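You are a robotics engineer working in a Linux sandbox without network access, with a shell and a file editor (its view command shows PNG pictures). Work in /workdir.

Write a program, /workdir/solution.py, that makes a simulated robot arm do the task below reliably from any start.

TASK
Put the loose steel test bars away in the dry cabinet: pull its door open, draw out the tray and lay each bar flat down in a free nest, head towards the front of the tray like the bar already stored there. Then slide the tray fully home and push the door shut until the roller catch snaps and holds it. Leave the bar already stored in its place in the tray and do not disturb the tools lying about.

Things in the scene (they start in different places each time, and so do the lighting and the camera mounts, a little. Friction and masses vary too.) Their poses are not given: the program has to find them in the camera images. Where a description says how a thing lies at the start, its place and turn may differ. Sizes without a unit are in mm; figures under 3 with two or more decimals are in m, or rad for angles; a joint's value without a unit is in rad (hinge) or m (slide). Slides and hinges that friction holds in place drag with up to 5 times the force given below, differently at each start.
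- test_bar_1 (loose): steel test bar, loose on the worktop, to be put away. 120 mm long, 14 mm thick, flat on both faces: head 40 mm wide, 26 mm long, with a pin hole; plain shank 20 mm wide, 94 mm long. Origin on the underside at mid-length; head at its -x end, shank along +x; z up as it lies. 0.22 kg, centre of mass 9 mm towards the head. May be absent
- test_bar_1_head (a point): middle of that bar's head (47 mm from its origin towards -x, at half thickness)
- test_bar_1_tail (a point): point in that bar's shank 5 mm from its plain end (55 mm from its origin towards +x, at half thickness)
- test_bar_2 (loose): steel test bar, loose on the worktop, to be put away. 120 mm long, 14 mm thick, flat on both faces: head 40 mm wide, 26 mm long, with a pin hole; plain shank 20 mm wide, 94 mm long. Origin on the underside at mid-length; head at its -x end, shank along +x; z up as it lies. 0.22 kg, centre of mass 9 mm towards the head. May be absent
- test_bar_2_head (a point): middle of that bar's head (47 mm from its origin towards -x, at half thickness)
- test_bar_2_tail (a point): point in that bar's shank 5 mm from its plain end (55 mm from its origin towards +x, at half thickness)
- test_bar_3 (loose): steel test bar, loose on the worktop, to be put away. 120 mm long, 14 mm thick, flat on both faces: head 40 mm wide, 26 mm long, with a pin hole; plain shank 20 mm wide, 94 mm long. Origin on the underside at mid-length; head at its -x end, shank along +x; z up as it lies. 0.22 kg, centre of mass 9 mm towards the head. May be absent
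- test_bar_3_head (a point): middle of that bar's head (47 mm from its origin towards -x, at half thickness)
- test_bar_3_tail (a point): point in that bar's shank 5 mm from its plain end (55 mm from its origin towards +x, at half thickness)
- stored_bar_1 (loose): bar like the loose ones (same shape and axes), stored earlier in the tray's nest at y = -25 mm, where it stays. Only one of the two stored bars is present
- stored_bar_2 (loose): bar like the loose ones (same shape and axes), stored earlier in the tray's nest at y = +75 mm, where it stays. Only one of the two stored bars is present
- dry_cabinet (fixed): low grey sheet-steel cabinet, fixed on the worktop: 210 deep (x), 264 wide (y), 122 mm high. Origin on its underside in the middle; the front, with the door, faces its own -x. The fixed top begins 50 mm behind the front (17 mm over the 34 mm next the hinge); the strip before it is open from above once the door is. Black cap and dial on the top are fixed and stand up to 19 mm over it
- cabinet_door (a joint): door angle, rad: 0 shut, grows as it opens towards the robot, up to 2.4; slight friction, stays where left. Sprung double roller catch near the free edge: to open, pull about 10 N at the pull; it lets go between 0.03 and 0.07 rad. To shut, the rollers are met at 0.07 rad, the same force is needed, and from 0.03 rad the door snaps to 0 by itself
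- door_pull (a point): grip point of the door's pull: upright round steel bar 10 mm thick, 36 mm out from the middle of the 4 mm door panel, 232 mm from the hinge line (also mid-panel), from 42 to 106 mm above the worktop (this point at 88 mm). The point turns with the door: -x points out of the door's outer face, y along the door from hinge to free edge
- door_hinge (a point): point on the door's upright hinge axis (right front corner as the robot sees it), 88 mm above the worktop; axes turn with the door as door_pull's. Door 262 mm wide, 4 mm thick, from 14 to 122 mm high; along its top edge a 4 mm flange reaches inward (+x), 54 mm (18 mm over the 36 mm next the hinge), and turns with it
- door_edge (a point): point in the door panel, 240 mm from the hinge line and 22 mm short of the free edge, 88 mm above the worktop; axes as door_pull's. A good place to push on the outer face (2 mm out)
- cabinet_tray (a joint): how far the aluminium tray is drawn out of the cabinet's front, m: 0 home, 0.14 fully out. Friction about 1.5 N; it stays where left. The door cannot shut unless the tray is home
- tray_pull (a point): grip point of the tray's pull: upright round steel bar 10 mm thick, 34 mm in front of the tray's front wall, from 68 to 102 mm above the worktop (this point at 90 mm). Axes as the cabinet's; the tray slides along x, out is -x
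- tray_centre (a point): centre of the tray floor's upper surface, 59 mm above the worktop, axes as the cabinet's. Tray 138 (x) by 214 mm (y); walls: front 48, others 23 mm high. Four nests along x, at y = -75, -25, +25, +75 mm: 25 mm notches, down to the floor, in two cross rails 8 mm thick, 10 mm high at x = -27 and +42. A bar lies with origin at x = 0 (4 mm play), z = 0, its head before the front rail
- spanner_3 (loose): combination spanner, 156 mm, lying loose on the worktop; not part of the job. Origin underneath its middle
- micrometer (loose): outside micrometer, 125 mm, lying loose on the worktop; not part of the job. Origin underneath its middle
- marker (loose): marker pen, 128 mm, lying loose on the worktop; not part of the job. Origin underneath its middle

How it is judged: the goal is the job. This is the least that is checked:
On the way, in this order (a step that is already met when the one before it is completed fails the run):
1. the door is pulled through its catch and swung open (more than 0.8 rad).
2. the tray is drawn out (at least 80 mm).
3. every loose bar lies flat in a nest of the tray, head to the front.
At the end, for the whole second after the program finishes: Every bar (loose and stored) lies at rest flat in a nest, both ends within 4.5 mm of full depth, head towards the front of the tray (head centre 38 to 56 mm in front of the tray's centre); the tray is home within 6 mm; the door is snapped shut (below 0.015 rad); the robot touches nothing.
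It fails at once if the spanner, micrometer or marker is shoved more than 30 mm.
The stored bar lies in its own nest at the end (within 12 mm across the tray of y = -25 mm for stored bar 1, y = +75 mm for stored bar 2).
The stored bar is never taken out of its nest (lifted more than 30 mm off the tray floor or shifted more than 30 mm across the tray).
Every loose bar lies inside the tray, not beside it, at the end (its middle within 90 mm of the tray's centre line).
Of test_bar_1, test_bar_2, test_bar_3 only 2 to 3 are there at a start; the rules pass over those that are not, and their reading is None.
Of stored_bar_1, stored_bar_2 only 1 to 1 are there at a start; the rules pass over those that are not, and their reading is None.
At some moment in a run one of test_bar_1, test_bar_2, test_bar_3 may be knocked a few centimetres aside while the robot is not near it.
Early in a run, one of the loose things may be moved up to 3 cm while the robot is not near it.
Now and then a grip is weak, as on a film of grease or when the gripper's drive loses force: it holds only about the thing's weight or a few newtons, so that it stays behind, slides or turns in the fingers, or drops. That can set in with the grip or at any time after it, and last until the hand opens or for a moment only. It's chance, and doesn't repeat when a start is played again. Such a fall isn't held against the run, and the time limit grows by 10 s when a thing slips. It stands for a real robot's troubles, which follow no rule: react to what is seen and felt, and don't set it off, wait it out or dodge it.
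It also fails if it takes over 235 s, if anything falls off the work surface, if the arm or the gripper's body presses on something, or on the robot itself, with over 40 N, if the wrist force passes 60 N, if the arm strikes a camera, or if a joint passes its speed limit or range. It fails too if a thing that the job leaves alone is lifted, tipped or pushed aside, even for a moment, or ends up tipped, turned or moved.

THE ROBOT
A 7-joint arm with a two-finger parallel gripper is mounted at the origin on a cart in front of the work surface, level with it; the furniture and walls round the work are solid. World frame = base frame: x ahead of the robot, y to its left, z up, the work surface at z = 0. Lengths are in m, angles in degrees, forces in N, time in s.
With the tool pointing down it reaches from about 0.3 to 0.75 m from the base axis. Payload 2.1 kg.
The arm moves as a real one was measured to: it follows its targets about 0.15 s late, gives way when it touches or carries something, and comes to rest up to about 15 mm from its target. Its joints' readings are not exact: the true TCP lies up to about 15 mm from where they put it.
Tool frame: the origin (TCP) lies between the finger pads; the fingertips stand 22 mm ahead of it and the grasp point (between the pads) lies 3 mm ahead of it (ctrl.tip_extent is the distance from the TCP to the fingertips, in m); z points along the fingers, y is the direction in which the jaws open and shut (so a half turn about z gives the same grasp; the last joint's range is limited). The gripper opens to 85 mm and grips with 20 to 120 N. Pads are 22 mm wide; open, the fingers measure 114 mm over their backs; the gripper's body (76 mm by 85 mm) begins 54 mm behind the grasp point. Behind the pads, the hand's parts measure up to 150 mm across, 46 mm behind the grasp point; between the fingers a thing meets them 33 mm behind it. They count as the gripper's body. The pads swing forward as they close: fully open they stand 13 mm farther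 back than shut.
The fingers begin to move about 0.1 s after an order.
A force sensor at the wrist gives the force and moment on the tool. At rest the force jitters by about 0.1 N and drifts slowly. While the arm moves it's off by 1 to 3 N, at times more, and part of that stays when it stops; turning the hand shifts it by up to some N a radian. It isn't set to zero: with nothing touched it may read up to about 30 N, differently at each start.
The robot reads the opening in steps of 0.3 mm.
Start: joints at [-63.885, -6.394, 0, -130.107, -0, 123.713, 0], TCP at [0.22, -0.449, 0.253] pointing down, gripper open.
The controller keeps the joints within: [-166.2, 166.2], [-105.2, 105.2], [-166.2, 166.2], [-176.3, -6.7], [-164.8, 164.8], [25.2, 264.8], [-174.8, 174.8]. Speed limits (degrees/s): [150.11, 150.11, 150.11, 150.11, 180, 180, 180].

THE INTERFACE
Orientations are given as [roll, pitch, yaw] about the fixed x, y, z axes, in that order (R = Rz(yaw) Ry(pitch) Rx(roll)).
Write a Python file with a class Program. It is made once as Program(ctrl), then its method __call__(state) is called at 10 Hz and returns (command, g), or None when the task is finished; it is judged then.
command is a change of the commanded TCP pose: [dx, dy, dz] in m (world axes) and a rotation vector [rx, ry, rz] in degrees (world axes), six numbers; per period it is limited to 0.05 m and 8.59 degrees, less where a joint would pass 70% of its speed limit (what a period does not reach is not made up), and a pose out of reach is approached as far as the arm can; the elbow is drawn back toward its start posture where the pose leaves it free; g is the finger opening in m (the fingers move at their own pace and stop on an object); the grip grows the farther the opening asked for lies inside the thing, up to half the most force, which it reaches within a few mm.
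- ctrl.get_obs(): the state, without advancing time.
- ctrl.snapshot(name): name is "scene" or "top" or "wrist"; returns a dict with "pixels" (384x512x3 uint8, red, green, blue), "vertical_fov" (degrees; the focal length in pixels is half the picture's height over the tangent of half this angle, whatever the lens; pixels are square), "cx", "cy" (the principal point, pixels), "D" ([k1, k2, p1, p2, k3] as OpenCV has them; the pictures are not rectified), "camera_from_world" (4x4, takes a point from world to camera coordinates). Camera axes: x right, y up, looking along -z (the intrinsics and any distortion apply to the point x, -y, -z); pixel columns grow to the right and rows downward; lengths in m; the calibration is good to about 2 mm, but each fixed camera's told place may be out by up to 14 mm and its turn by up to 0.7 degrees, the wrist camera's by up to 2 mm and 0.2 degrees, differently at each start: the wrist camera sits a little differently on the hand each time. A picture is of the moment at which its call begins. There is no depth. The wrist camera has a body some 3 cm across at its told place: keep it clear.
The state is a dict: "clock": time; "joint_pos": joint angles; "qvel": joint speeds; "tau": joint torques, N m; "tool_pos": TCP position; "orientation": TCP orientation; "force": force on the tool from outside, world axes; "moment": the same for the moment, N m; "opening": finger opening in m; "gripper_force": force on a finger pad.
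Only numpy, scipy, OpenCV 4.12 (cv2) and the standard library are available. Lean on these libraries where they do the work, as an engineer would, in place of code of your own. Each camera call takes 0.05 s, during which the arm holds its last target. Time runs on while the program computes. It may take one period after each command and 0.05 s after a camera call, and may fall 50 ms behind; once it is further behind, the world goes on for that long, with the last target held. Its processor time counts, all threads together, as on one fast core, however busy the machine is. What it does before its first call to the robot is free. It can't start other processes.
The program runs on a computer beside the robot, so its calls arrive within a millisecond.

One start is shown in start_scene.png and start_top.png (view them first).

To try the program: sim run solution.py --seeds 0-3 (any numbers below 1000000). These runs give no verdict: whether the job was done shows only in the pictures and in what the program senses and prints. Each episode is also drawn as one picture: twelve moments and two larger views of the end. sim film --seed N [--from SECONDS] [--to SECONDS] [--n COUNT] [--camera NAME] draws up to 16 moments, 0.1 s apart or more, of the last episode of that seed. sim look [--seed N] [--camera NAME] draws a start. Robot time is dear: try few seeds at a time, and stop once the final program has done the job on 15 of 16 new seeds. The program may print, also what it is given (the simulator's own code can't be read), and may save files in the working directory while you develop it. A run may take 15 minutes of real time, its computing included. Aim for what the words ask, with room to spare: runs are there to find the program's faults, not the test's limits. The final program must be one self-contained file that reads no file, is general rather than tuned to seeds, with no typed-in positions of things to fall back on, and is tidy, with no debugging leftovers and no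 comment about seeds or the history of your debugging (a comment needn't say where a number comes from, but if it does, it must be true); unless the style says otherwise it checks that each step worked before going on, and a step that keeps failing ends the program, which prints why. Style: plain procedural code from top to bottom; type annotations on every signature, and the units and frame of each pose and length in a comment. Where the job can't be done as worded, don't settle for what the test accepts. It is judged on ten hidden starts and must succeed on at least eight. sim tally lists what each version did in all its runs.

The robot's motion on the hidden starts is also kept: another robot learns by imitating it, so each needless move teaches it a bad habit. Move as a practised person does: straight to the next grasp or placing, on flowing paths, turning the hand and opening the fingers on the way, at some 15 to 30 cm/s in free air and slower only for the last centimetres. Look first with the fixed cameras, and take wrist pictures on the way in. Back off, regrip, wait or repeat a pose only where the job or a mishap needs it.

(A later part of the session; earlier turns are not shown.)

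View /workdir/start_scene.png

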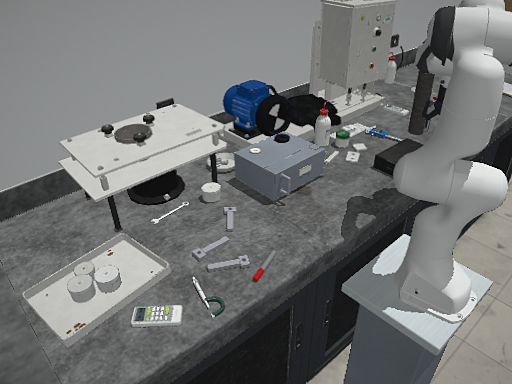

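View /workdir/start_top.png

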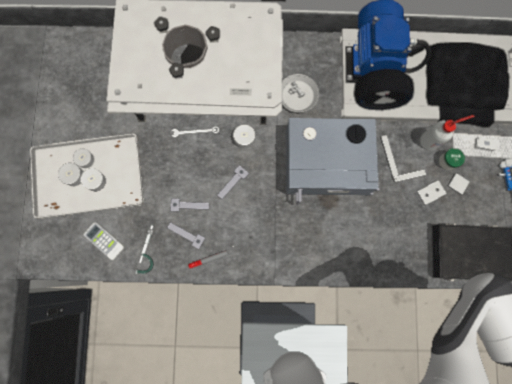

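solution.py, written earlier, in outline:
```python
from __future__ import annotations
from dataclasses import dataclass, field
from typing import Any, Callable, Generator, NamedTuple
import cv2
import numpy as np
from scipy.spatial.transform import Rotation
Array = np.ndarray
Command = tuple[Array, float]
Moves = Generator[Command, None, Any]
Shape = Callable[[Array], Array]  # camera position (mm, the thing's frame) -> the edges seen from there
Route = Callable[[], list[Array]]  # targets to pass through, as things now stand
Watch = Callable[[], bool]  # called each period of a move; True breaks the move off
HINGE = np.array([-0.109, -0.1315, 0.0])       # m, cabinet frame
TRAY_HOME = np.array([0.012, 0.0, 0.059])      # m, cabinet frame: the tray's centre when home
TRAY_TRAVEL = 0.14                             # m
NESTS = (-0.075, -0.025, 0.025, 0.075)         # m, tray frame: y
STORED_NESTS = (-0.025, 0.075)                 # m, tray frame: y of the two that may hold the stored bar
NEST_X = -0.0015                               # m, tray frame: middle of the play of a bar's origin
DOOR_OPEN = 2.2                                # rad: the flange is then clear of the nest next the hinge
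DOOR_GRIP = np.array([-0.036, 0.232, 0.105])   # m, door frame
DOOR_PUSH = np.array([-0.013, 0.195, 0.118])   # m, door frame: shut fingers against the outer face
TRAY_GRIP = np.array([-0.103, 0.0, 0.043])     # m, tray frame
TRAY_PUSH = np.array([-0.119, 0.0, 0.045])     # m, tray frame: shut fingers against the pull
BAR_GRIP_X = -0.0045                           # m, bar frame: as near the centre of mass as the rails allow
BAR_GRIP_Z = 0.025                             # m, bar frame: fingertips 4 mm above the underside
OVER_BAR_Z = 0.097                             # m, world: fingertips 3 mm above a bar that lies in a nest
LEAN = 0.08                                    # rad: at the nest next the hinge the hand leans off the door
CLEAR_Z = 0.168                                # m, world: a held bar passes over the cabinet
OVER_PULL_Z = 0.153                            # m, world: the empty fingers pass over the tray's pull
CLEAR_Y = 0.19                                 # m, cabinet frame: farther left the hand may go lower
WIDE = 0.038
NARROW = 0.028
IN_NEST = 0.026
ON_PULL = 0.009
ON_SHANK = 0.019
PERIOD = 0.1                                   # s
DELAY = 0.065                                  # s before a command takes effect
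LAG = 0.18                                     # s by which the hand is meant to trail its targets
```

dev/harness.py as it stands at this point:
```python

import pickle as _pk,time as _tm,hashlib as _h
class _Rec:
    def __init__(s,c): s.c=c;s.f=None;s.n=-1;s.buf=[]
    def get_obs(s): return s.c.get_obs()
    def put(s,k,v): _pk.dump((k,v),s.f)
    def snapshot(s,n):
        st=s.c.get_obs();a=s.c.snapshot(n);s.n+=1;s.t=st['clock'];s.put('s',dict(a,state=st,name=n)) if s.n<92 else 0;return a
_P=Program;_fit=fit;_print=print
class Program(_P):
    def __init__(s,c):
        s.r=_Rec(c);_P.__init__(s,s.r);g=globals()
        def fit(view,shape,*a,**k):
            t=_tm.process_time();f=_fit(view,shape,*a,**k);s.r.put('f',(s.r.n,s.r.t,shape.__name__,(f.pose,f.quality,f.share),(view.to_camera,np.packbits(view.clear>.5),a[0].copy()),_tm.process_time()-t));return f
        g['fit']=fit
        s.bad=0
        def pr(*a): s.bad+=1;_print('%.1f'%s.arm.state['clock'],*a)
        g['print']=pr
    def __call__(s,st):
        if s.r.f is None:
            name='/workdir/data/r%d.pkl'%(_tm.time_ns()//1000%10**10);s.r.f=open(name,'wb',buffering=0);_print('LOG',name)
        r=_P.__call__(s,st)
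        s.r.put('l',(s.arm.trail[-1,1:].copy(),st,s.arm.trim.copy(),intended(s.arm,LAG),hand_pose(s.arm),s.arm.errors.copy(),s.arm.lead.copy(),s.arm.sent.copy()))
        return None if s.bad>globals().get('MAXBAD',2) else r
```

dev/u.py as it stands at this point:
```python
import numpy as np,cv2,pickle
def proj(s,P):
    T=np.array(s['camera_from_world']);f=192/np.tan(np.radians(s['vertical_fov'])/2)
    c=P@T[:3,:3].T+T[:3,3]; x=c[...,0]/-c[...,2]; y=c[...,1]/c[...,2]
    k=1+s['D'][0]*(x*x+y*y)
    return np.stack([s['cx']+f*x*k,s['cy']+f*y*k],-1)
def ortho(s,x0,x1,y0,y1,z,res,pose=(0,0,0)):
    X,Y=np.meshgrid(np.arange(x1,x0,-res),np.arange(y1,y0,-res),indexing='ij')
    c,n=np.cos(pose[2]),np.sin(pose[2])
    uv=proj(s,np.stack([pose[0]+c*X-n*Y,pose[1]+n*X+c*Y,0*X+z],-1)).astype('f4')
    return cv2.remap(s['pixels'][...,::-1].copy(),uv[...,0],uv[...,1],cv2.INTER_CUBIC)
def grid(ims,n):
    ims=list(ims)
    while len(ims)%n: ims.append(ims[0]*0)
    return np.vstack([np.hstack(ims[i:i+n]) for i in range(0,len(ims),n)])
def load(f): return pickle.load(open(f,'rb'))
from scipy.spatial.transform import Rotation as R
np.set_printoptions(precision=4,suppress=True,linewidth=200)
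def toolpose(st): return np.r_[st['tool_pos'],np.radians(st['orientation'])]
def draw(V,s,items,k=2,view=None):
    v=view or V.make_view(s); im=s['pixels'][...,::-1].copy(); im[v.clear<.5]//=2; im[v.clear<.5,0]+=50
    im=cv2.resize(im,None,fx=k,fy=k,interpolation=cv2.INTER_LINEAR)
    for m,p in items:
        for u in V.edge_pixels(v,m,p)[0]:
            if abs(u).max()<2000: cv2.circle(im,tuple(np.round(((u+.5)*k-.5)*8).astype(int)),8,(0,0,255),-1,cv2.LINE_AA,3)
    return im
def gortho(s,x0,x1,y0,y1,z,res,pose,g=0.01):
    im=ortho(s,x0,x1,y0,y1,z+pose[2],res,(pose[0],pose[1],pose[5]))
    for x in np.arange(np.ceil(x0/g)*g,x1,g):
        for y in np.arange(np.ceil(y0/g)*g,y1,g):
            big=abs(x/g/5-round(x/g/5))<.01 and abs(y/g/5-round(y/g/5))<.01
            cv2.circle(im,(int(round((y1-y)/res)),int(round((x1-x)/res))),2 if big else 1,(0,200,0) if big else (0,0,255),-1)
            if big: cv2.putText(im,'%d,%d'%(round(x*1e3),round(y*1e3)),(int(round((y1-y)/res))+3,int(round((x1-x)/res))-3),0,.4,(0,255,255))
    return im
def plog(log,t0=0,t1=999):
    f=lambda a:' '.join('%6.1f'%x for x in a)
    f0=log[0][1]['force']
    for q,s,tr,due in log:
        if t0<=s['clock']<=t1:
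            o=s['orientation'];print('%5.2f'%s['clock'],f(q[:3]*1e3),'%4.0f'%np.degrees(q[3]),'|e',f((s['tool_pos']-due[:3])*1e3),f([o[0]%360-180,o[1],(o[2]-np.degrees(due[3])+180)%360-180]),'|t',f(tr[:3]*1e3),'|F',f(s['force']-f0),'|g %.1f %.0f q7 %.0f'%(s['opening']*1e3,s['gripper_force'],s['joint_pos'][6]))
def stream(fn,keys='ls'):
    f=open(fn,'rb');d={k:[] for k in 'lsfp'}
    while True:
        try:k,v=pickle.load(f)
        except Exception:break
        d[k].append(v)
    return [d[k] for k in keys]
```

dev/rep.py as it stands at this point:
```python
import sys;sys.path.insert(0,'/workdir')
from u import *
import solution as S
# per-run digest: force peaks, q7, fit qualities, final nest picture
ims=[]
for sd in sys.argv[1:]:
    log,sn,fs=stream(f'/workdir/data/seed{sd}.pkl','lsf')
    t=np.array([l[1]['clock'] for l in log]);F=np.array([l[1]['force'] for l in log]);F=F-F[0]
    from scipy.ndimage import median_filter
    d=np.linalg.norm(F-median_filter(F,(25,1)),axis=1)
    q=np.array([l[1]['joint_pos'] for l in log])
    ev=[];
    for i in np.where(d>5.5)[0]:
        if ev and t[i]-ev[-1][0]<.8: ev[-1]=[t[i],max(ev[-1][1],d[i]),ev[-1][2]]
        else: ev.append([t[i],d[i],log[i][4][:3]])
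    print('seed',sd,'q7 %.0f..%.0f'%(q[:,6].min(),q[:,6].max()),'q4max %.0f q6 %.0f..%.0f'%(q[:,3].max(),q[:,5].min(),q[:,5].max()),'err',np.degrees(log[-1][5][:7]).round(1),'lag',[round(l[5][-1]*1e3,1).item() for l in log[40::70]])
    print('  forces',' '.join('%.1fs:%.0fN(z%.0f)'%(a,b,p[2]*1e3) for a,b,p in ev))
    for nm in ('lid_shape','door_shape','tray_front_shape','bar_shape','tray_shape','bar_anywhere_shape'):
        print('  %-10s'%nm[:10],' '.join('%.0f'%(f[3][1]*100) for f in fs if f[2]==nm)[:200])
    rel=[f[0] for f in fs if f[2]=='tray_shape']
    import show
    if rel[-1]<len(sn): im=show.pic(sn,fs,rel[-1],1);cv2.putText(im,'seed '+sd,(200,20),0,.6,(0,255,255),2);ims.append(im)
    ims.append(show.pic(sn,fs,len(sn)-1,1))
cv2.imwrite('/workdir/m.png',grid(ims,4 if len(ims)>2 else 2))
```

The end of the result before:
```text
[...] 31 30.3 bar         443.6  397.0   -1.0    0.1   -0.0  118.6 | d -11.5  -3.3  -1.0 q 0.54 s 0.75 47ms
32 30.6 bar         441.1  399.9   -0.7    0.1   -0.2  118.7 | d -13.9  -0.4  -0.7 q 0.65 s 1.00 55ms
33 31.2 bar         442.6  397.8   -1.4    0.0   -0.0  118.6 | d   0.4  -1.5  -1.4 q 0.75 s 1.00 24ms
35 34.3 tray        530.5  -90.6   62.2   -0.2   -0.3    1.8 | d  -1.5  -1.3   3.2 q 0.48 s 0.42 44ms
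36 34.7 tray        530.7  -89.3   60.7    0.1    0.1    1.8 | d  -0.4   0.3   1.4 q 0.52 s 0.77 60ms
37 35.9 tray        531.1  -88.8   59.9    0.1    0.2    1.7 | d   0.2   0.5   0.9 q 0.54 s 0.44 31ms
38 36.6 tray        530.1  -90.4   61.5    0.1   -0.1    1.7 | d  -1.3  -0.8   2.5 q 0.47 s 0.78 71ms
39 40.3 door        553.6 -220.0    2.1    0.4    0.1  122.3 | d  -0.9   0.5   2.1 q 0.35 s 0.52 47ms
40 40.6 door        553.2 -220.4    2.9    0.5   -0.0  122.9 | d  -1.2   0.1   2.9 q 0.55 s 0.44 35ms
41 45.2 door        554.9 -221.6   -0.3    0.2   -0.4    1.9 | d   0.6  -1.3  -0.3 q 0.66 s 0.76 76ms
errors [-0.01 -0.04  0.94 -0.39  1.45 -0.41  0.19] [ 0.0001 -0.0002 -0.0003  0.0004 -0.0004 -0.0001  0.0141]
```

```bash
cd /workdir/dev && cat > t32.py <<'E'
import sys;sys.path.insert(0,'/workdir')
from u import *
import solution as S
from solution import *
np.set_printoptions(precision=3,suppress=True)
log,sn,fs=stream('/workdir/data/seed28.pkl','lsf')
class C:
    def snapshot(s,n): return sn[0]
arm=take_over(C(),sn[0]['state']);cam=np.linalg.inv(arm.lens.to_camera)[:3,3];print('cam in hand',cam)
print(open('t9.py').read()[:600])
B=[]
def add(v):
    c=find_cabinet(v);b=Bench(c,c,None)
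    for l in loose_bars(v,b): B.append([*l.pose[:2],np.degrees(wrap(l.pose[5])),*locate(grip_target(l.pose,l.grip_x),cam)[:2],localise(c,l.pose[:3])[1],l.grip_x,l.opening])
for s in (20,21,22,23,24,25,26,27,28): add(make_view(stream(f'/workdir/data/seed{s}.pkl','lsf')[1][1]))
import pickle
for s in range(16):
    d=pickle.load(open(f'/workdir/data/start{s}.pkl','rb'));add(make_view(d['top']))
B=np.array(B);print(len(B));print(B[np.argsort(-B[:,3])][:6]);print(B[np.argsort(-B[:,0])][:4]);print(B[np.argsort(B[:,5])][:4]);print(B[(B[:,6]>0)|(B[:,7]<.03)])
E
python3 t32.py
python3 - <<'E'
s=open('/workdir/dev/harness.py').read()
s=s.replace("        return None if s.bad","        if r is None: s.r.put('t',s.r.c.snapshot('top'))\n        return None if s.bad")
open('/workdir/dev/harness.py','w').write(s)
E
grep -n "def stream" -A12 u.py
```

```text
cam in hand [-0.081  0.007  0.122]
from show import *
import time
for i in range(16):
    s=load(f'../data/start{i}.pkl')['top'];v=S.make_view(s);t=time.time();c=S.find_cabinet(v);t1=time.time()
    b=S.Bench(c,c,None);L=S.loose_bars(v,b);t2=time.time()
    r=[S.refine(v,S.BAR_TOP,g,g,S.within(.01,.01,0,0,0,.1),(3,2)) for g in S.scan_for_bars(v,S.vec(.51,c[1]+.3,0,0,0,0),.22,.3,8)]
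    print(i,c[[0,1,5]],len(L),[(round(l.grip_x*1e3),l.opening) for l in L if l.grip_x>-.004],' '.join('%.2f%s'%(f.quality,'*'*S.has_pin_hole(v,f.pose)) for f in r),'%.2f %.2f'%(t1-t,t2-t1))

58
[[   0.629    0.219 -144.697    0.703    0.262    0.247   -0.004    0.038]
 [   0.596    0.237  170.626    0.679    0.216    0.311   -0.004    0.038]
 [   0.591    0.319  144.079    0.656    0.263    0.308   -0.004    0.038]
 [   0.56     0.344 -170.974    0.645    0.35     0.429   -0.004    0.038]
 [   0.563    0.338  153.583    0.636    0.294    0.44    -0.004    0.038]
 [   0.601    0.186 -108.013    0.635    0.265    0.303   -0.004    0.038]]
[[   0.629    0.219 -144.697    0.703    0.262    0.247   -0.004    0.038]
 [   0.618    0.223  -19.478    0.54     0.259    0.268   -0.004    0.038]
 [   0.601    0.186 -108.013    0.635    0.265    0.303   -0.004    0.038]
 [   0.596    0.237  170.626    0.679    0.216    0.311   -0.004    0.038]]
[[   0.502    0.114 -159.831    0.583    0.141    0.174   -0.004    0.038]
 [   0.429    0.168   21.391    0.347    0.144    0.195   -0.004    0.038]
 [   0.424    0.198  -81.91     0.42     0.283    0.204   -0.004    0.038]
 [   0.424    0.174  110.899    0.448    0.092    0.222   -0.004    0.038]]
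[[   0.409    0.433 -149.833    0.482    0.466    0.498    0.001    0.038]
 [   0.436    0.467   94.045    0.433    0.401    0.568    0.015    0.038]]
41:def stream(fn,keys='ls'):
42-    f=open(fn,'rb');d={k:[] for k in 'lsfp'}
43-    while True:
44-        try:k,v=pickle.load(f)
45-        except Exception:break
46-        d[k].append(v)
47-    return [d[k] for k in keys]
```

```bash
cd /workdir/dev && sed -i "s/for k in 'lsfp'/for k in 'lsfpt'/" u.py && python3 - <<'E'
s=open('rep.py').read()
s=s.replace("    ims.append(show.pic(sn,fs,len(sn)-1,1))\n","""    ims.append(show.pic(sn,fs,len(sn)-1,1))
    tt=stream(f'/workdir/data/seed{sd}.pkl','t')[0]
    if tt:
        a,b=[cv2.cvtColor(x['pixels'],cv2.COLOR_RGB2GRAY) for x in (sn[1],tt[0])];ims+=[sn[1]['pixels'][...,::-1].copy(),cv2.merge([b,b,a])]
""")
open('rep.py','w').write(s)
E
grep -c "snapshot('top')" harness.py; cd ..; python3 -m pyflakes solution.py 2>&1 | head; awk 'length>125{print FILENAME": "FNR": "length}' solution.py; python3 - <<'E'
import ast,re
src=open('/workdir/solution.py').read();t=ast.parse(src)
for n in ast.walk(t):
    if isinstance(n,ast.FunctionDef):
        if n.returns is None or any(a.annotation is None for a in n.args.args if a.arg!='self'): print('untyped',n.name)
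        if len(re.findall(r'\b'+n.name+r'\b',src))<2 and n.name[0]!='_': print('unused',n.name)
for n in t.body:
    if isinstance(n,ast.FunctionDef) and not ast.get_docstring(n): print('nodoc',n.name,end='; ')
    if isinstance(n,ast.Assign):
        for x in ast.walk(n.targets[0]):
            if isinstance(x,ast.Name) and len(re.findall(r'\b'+x.id+r'\b',src))<2: print('unused',x.id)
E
sed -n '/^# -* 3. putting/,$p' solution.py
```

```text
1
solution.py: 954: 126
nodoc vec; nodoc rotation; nodoc line; nodoc sides; nodoc polygon; nodoc make_view; nodoc share_in_sight; nodoc take_over; nodoc wrist_picture; nodoc tray_pose; nodoc top_view; nodoc first_look; nodoc open_door; nodoc draw_tray; nodoc stow_bars; nodoc push_tray_home; nodoc shut_door; nodoc do_job; # ---------------------------------------------------------------- 3. putting the bars away

def grip_target(bar: Array, grip_x: float) -> Array:
    """Target for gripping a bar (pose) at grip_x (m, bar frame), its head on the camera's side. Where
    the last joint cannot turn quite that far, the bar is taken slightly askew."""
    x, y, z = locate(bar, vec(grip_x, 0, 0.007)) + vec(0, 0, BAR_GRIP_Z - 0.007)
    bearing = np.arctan2(y, x)
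    return vec(x, y, z, 0, bar[4], bearing + np.clip(wrap(bar[5] - bearing), -WRIST_LIMIT, WRIST_LIMIT))


def gate(bench: Bench, inside: Array, outside: Array) -> Array:
    """The target at the clear height where the way between two targets leaves the cabinet behind."""
    near, far = localise(bench.cabinet, np.stack([inside[:3], outside[:3]]))[:, 1]
    return level_at(inside + np.clip((CLEAR_Y - near) / max(far - near, 1e-6), 0, 1) * (outside - inside), CLEAR_Z)


def pick_up(arm: Arm, bench: Bench, bar: Loose) -> Moves:
    """Grip a bar's shank. Returns the bar's pose in the hand frame, or None."""
    in_tray = bar.pose[2] > 0.03
    track = start_track(bench, bar_anywhere_shape if in_tray else bar_shape, bar.pose, bar.spread, False, 0.8)
    up = rise_clear(arm)

    def shank() -> Array:
        target = grip_target(track.pose, bar.grip_x)
        across = localise(tray_pose(bench), target[:3])[1]
        if in_tray and any(abs(across - nest) < 0.035 for nest in taken_nests(bench)):
            target[2] = max(target[2], OVER_BAR_Z)
        return target

    def route() -> list[Array]:
        return [gate(bench, up, shank()), raised(shank(), 0.075)]

    yield from travel(arm, lambda: [up], [0.2])
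    arm.opening = bar.opening
    there = yield from home_in(arm, bench, track, route, [CRUISE, CRUISE], shank)
    if not (there or in_tray and hand_pose(arm)[2] < shank()[2] + 0.009) or not (yield from grip(arm, ON_SHANK)):
        return None
    if in_tray and hand_pose(arm)[2] > shank()[2] + 0.0035:
        print("a finger stands on the tray: drawing the bar towards the middle")
        inward = (tray_pose(bench) - aim(arm)) * vec(1, 1, 0, 0, 0, 0)
        freed = aim(arm) + 0.022 * inward / np.linalg.norm(inward)
        yield from travel(arm, lambda: [freed], [0.06], stop=True, touching=True)
        return None
    x, _, z = localise(hand_pose(arm), track.pose[:3])
    return vec(x, 0, z, 0, 0, 0)


def held_pose(arm: Arm, picture: View, held: Array) -> Array | None:
    """The pose (hand frame) of the bar that was at `held` in the hand. None if it has slid or turned so
    far that it cannot be laid down with the fingers between the rails."""
    view = hand_view(arm, picture)
    found = fit(view, bar_anywhere_shape, held, within(0.002, 0.001, 0.002, 0.002, 0.01, 0.04))
    if found.quality < 0.45 or abs(found.pose[2] - held[2]) > 0.002 or not has_pin_hole(view, found.pose):
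        found = fit(view, bar_anywhere_shape, held, within(0.006, 0.001, 0.0025, 0.002, 0.15, 0.08))
    x, _, z, _, pitch, _ = found.pose
    usable = -0.027 < x < 0.0095 and -0.034 < z < -0.0215 and abs(pitch) < 0.26
    return found.pose if usable and found.quality > 0.35 and has_pin_hole(view, found.pose) else None


def lay_in_nest(arm: Arm, bench: Bench, held: Array, nest: float) -> Moves:
    """Lift the bar (`held`: its pose in the hand frame), carry it over and lower it into the nest at
    y = `nest` (m, tray frame). Returns whether it is down and can be let go."""
    start, tray = aim(arm), track_tray(bench, tray_shape, 0.003, 0.35)
    lean = LEAN if nest == NESTS[0] else 0.0
    lifted, astray, aside = False, False, 0.0  # aside: m across the tray, to get off a rail

    def seat(back: float = 0.0, up: float = 0.0) -> Array:
        """Target with the bar in the nest, or `back` (m) towards the rear and `up` (m) from there."""
        bar = moved(tray.pose, vec(NEST_X + back, nest + aside, up + 0.02 * lean)) - vec(0, 0, 0, lean, 0, 0)
        return pose_of(matrix(bar) @ np.linalg.inv(matrix(held)), bar[5])

    def slipped() -> bool:
        nonlocal held, lifted, astray
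        astray = not holds(arm, ON_SHANK)
        picture = None
        if not astray and not lifted and hand_pose(arm)[2] > start[2] + 0.025:
            picture, lifted = wrist_picture(arm), True
        elif not astray and lifted and localise(tray.pose, hand_pose(arm)[:3])[1] < 0.085:
            picture = glance(arm, bench, tray, seat(), held)  # from farther out the bar hides the near wall
        if picture is not None:
            seen = held_pose(arm, picture, held)
            held, astray = (held, True) if seen is None else (seen, False)
        return astray

    def in_line() -> bool:
        along, across, _ = hand_pose(arm)[:3] - seat()[:3]
        along, across, _ = rotation(tray.pose).inv().apply([along, across, 0])
        return abs(along) < 0.003 and abs(across) < 0.0015

    def route() -> list[Array]:
        over = level_at(seat(0.005), CLEAR_Z)
        return [raised(start, 0.05), gate(bench, over, start), over]

    yield from travel(arm, route, [0.18, CRUISE, CRUISE], slipped)
    for aside in (0.0, 0.0025, -0.0025):
        if astray:
            return False
        past_wall = yield from descend(arm, lambda: [seat(0.004, 0.04), seat(0, 0.022), seat(0, 0.013)],
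                                       [0.15, 0.09, 0.05], slipped, stop=False)
        if past_wall:
            yield from stay(arm, 8, in_line)
            yield from descend(arm, lambda: [seat()], [0.045])
            if hand_pose(arm)[2] < seat()[2] + 0.006:
                bench.out = travel_of(bench, tray.pose[:3], np.zeros(3))
                return True
        if not astray:
            print("the bar came down on something")
            tray.sighted_at, above = np.inf, seat(0.004, max(0.05, aim(arm)[2] - seat()[2] + 0.015))
            yield from travel(arm, lambda: [above], [0.12], slipped, stop=True)
    return False


def put_back(arm: Arm, bench: Bench, place: Array) -> Moves:
    """Set a bar that hangs askew in the fingers down at the target where it was gripped."""
    here = rise_clear(arm) if over_cabinet(bench, aim(arm)[:3]) else aim(arm)
    above = level_at(place, max(here[2], place[2] + 0.05))
    yield from travel(arm, lambda: [here, above], [0.2, 0.2])
    yield from descend(arm, lambda: [place], [0.08], lambda: not holds(arm, ON_SHANK))
    yield from let_go(arm, WIDE)


def seated(tray: Array, bar: Array) -> float | None:
    """The nest (y, m, tray frame) in which a bar lies flat and head to the front, if any."""
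    head, front, back = localise(tray, locate(bar, np.array([[-0.047, 0, 0], [-0.027, 0, 0], [0.042, 0, 0]])))
    nest = min(NESTS, key=lambda y: abs(y - front[1]))
    in_notches = max(abs(front[1] - nest), abs(back[1] - nest)) < 0.004
    return nest if in_notches and -0.056 < head[0] < -0.04 and max(head[2], back[2]) < 0.005 else None


def fit_in_nest(view: View, tray: Array, nest: float) -> Fit:
    """Fit a bar to the picture, taking it to lie in the nest at y = `nest` (m, tray frame)."""
    return fit(view, nested_bar_shape, moved(tray, vec(NEST_X, nest, 0)), within(0.003, 0.002, 0.002, 0.01, 0.02, 0.02))


def nest_in_sight(view: View, tray: Array, nest: float) -> bool:
    """Whether the head of a bar in the nest at y = `nest` (m, tray frame) would be seen."""
    return share_in_sight(view, disc(-47, 0, 14, 10, 12, 0), moved(tray, vec(NEST_X, nest, 0))) > 0.9


def check_nests(arm: Arm, bench: Bench, picture: View, nests: set[float], least_quality: float) -> None:
    """Note which of these nests (y, m, tray frame) hold a bar in a wrist picture, and where the stored one is."""
    tray = track_tray(bench, tray_shape, 0.003, 0.0)
    if sight(arm, bench, tray, world_view(arm, picture)):
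        bench.out = travel_of(bench, tray.pose[:3], np.zeros(3))
    view, empty = world_view(arm, picture), set()
    for nest in (nests | set(STORED_NESTS) if bench.stored is None else nests) - bench.filled:
        if nest_in_sight(view, tray.pose, nest):
            found = fit_in_nest(view, tray.pose, nest)
            if found.quality > least_quality and has_pin_hole(view, found.pose) and seated(tray.pose, found.pose) == nest:
                bench.filled.add(nest)
            elif found.quality < 0.35:
                empty.add(nest)
    if bench.stored is None:
        seen = [nest for nest in STORED_NESTS if nest in bench.filled]
        possible = seen or [nest for nest in STORED_NESTS if nest not in empty]
        if seen or len(possible) == 1:
            bench.stored = possible[0]
            bench.filled.add(bench.stored)


def taken_nests(bench: Bench) -> set[float]:
    """The nests (y, m, tray frame) to keep out of: until the stored bar is seen, both of its places."""
    return bench.filled | set(STORED_NESTS) if bench.stored is None else bench.filled


def stowed_count(bench: Bench) -> int:
    """How many of the loose bars are known to lie in nests."""
    return len(bench.filled - {bench.stored})


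def stray_bars(view: View, bench: Bench, spot: Array, in_tray: bool) -> list[Array]:
    """Poses of the bars out of their nests in a wrist view: if asked, those askew in the tray, the
    plainest first; then those on the worktop, the nearest to `spot` (m, world) first."""
    tray = tray_pose(bench)

    def plain(found: Fit) -> bool:
        return found.quality > 0.55 and found.share > 0.6 and has_pin_hole(view, found.pose)

    def askew(found: Fit) -> bool:
        along, across, _ = localise(tray, found.pose[:3])
        nested = [fit_in_nest(view, tray, nest).quality for nest in taken_nests(bench) if abs(across - nest) < 0.015]
        return abs(along) < 0.06 and found.quality > max(nested, default=0.0) + 0.12

    guesses = scan_for_heads(view, raised(tray, 0.01), 0.09, 0.13, 6) if in_tray else []
    fits = [fit(view, bar_anywhere_shape, guess, within(*ASKEW)) for guess in guesses]
    bars = [found.pose for found in sorted(fits, key=lambda found: -found.quality) if plain(found) and askew(found)]
    guesses = scan_for_bars(view, vec(*spot[:2], 0, 0, 0, 0), 0.13, 0.15, 4)
    guesses.sort(key=lambda guess: np.linalg.norm((guess[:3] - spot)[:2]))
    fits = [fit(view, bar_shape, guess, within(*FLAT)) for guess in guesses if not over_cabinet(bench, guess[:3])]
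    return bars + [found.pose for found in fits if plain(found)]


def look_again(arm: Arm, bench: Bench, spot: Array, grip_x: float) -> Moves:
    """Look down on the place (m, world) where a bar went astray. Returns the bar that lies loose
    there, to be gripped at grip_x (m, bar frame) if on the worktop, or None."""
    in_tray = localise(bench.cabinet, spot)[1] < 0.15
    centre = tray_pose(bench) if in_tray else vec(*spot[:2], 0, 0, 0, aim(arm)[5])
    up, lookout = rise_clear(arm), moved(centre, vec(0.045, 0, 0.18))
    yield from travel(arm, lambda: [up, lookout], [0.2, 0.2], stop=True)
    picture, stowed = wrist_picture(arm), stowed_count(bench)
    if in_tray:
        check_nests(arm, bench, picture, set(NESTS), 0.6)
    if stowed_count(bench) > stowed:
        return None
    for pose in stray_bars(world_view(arm, picture), bench, spot, in_tray):
        if pose[2] > 0.03:
            return Loose(pose, BAR_GRIP_X, NARROW + 0.004, 0.6 * ASKEW)
        return Loose(pose, grip_x, NARROW + 0.004, FLAT)
    return None


def next_nest(bench: Bench, to_go: int) -> float:
    """The nest to fill next (y, m, tray frame). The one next the hinge is used only if it must be, and
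    then first; the others from the far side on, so that a bar is seldom carried over another."""
    free = [nest for nest in NESTS if nest not in taken_nests(bench)]
    if not free:
        raise Stuck("no nest is seen to be free")
    spare = len(free) + (bench.stored is None) - to_go
    return free[min(max(spare, 0), len(free) - 1)]


def next_bar(arm: Arm, bench: Bench) -> Loose | None:
    """The easiest bar that the top camera now shows, else one that the arm hides from it."""
    bars = loose_bars(top_view(arm), bench) or bench.loose
    if not bars:
        return None
    bar = min(bars, key=lambda bar: (bar.grip_x, bar.pose[1]))
    bench.loose.sort(key=lambda known: np.linalg.norm((known.pose - bar.pose)[:2]))
    if bench.loose and np.linalg.norm((bench.loose[0].pose - bar.pose)[:2]) < 0.07:
        del bench.loose[0]
    return bar


def stow(arm: Arm, bench: Bench, bar: Loose, nest: float) -> Moves:
    """Put a bar in the nest at y = `nest` (m, tray frame); returns whether it is seen to lie there."""
    held = yield from pick_up(arm, bench, bar)
    place = aim(arm)
    if held is None:
        yield from let_go(arm, bar.opening)
    elif (yield from lay_in_nest(arm, bench, held, nest)):
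        yield from let_go(arm, IN_NEST)
        yield from stay(arm, 1, touching=True)
        check_nests(arm, bench, wrist_picture(arm), {nest}, 0.35)
    elif holds(arm, ON_SHANK):
        yield from put_back(arm, bench, place)
    return nest in bench.filled


def before_pull(bench: Bench) -> Array:
    """The target from which the tray is pushed home."""
    return moved(tray_pose(bench), TRAY_PUSH - vec(0.016, 0, 0))


def way_to_pull(arm: Arm, bench: Bench) -> list[Array]:
    """Targets up out of the tray and over to just before its pull."""
    return [level_at(pose, OVER_PULL_Z) for pose in (aim(arm), before_pull(bench))]


def review_tray(arm: Arm, bench: Bench, nests: set[float]) -> Moves:
    """Make for the tray's pull, and see on the way that these nests (y, m, tray frame) still hold their bars."""
    route, tray = way_to_pull(arm, bench), tray_pose(bench)
    yield from travel(arm, lambda: route, [0.2, CRUISE], lambda: hand_pose(arm)[2] > OVER_PULL_Z - 0.008)
    picture = wrist_picture(arm)
    bench.filled -= {nest for nest in nests if nest_in_sight(world_view(arm, picture), tray, nest)}
    check_nests(arm, bench, picture, nests, 0.35)


def stow_bars(arm: Arm, bench: Bench) -> Moves:
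    total, mishaps, stray = len(bench.loose), 0, None
    while (to_go := total - stowed_count(bench)) > 0:
        if mishaps > 2 * TRIES:
            raise Stuck(f"{to_go} of the bars cannot be put away")
        bar, stray = stray or next_bar(arm, bench), None
        if bar is None:
            print("a bar is missing")
            mishaps += 1
            stray = yield from look_again(arm, bench, tray_pose(bench)[:3], BAR_GRIP_X)
            continue
        nest = next_nest(bench, to_go)
        if not (yield from stow(arm, bench, bar, nest)):
            print("a bar went astray")
            mishaps += 1
            stray = yield from look_again(arm, bench, hand_pose(arm)[:3], bar.grip_x)
        elif to_go == 1:
            yield from review_tray(arm, bench, bench.filled - {bench.stored, nest})


# ---------------------------------------------------------------- 4. shutting the tray and the door

def push_force(arm: Arm, bench: Bench, unloaded: Array) -> float:
    """How hard (N) the hand pushes into the cabinet, given the wrist's reading (N, world) with no load."""
    return float(rotation(bench.cabinet).inv().apply(unloaded - arm.state["force"])[0])


def push_in(arm: Arm, bench: Bench) -> Moves:
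    """From just before its pull, push the tray until its stop is felt, and come off the pull."""
    home, unloaded = moved(bench.cabinet, TRAY_HOME + TRAY_PUSH), arm.state["force"].copy()
    route = [moved(home, vec(x, 0, 0)) for x in (0.005 - bench.out, -0.008, 0.03)]

    def at_stop() -> bool:
        bench.out = min(bench.out, travel_of(bench, hand_pose(arm)[:3], TRAY_PUSH))
        return push_force(arm, bench, unloaded) > (11.0 if bench.out < 0.005 else 25.0)

    yield from travel(arm, lambda: route, [0.09, 0.17, 0.06], at_stop, stop=True, touching=True)
    relax(arm)
    yield from travel(arm, lambda: [moved(home, vec(-bench.out - 0.012, 0, 0.008))], [0.12], touching=True)


def push_tray_home(arm: Arm, bench: Bench) -> Moves:
    def shut_fingers() -> bool:
        if hand_pose(arm)[2] > 0.12:
            arm.opening = 0.0
        return False

    for _ in range(TRIES):
        route = way_to_pull(arm, bench)
        yield from travel(arm, lambda: route, [0.2, CRUISE], shut_fingers)
        if (yield from descend(arm, lambda: [before_pull(bench)], [0.15], shut_fingers, stop=False)):
            yield from stay(arm, 1)
            yield from push_in(arm, bench)
            if bench.out < 0.004:
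                return
        print(f"the tray is not yet home ({1000 * bench.out:.0f} mm)")
    raise Stuck("the tray does not go home")


def push_target(bench: Bench, angle: float, standoff: float) -> Array:
    """Target with the fingers `standoff` (m) from the door's face at this angle (rad). The hand need
    not turn all the way with the door."""
    return moved(door_pose(bench, angle), DOOR_PUSH - vec(standoff, 0, 0), -0.3 * angle)


def swing_shut(arm: Arm, bench: Bench, most_force: float) -> Moves:
    """From beside its outer face, push the door round and through the catch, with up to `most_force` (N).
    The arm gives way, so the last target lies well beyond the shut door."""
    angles = np.linspace(bench.angle, min(bench.angle, 0.11), 16)
    arc = [push_target(bench, angle, 0.0) for angle in angles] + [push_target(bench, 0.0, -0.06)]
    unloaded = arm.state["force"].copy()

    def snapped() -> bool:
        nonlocal unloaded
        bench.angle = max(0.0, min(bench.angle, angle_at_hand(arm, bench, DOOR_PUSH)))
        if bench.angle > 0.15:
            unloaded = arm.state["force"].copy()
        return bench.angle < 0.025 or push_force(arm, bench, unloaded) > most_force

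    yield from travel(arm, lambda: arc, [0.13] + [0.24] * 15 + [0.06], snapped, stop=True, touching=True)
    relax(arm)


def shut_door(arm: Arm, bench: Bench) -> Moves:
    for attempt in range(TRIES):
        up, door = rise_clear(arm), track_door(bench, 0.03, 0.4)

        def beside() -> Array:
            return push_target(bench, door.pose[5] - bench.cabinet[5], 0.035)

        def look() -> bool:
            glance(arm, bench, door, beside())
            return False

        yield from travel(arm, lambda: [up, level_at(beside(), CLEAR_Z + 0.005)], [0.2, CRUISE], look)
        if (yield from descend(arm, lambda: [beside()], [0.15], stop=False)):
            bench.angle = door.pose[5] - bench.cabinet[5]
            yield from swing_shut(arm, bench, 28.0 + 3 * attempt)
        off = push_target(bench, bench.angle, 0.018)
        yield from travel(arm, lambda: [off, raised(off, 0.09)], [0.12, 0.2], stop=True)
        door = track_door(bench, 0.04, 0.0)
        if sight(arm, bench, door, world_view(arm, wrist_picture(arm))):
            bench.angle = door.pose[5] - bench.cabinet[5]
        if bench.angle < 0.025:
            return
        print(f"the door is not yet shut ({bench.angle:.2f} rad)")
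    raise Stuck("the door does not shut")


# ---------------------------------------------------------------- the job

def do_job(arm: Arm) -> Moves:
    bench = first_look(arm)
    yield from open_door(arm, bench)
    yield from draw_tray(arm, bench)
    yield from stow_bars(arm, bench)
    yield from push_tray_home(arm, bench)
    yield from shut_door(arm, bench)
    print(f"done: {len(bench.filled)} bars in the tray, tray home, door shut")


class Program:
    def __init__(self, ctrl: Any) -> None:
        self.ctrl = ctrl
        self.arm: Arm | None = None
        self.moves: Moves | None = None

    def __call__(self, state: dict[str, Any]) -> Command | None:
        if self.arm is None:
            self.arm = take_over(self.ctrl, state)
            self.moves = do_job(self.arm)
        self.arm.state = state
        try:
            return next(self.moves, None)
        except Stuck as reason:
            print(f"stopped: {reason}")
            return None
```

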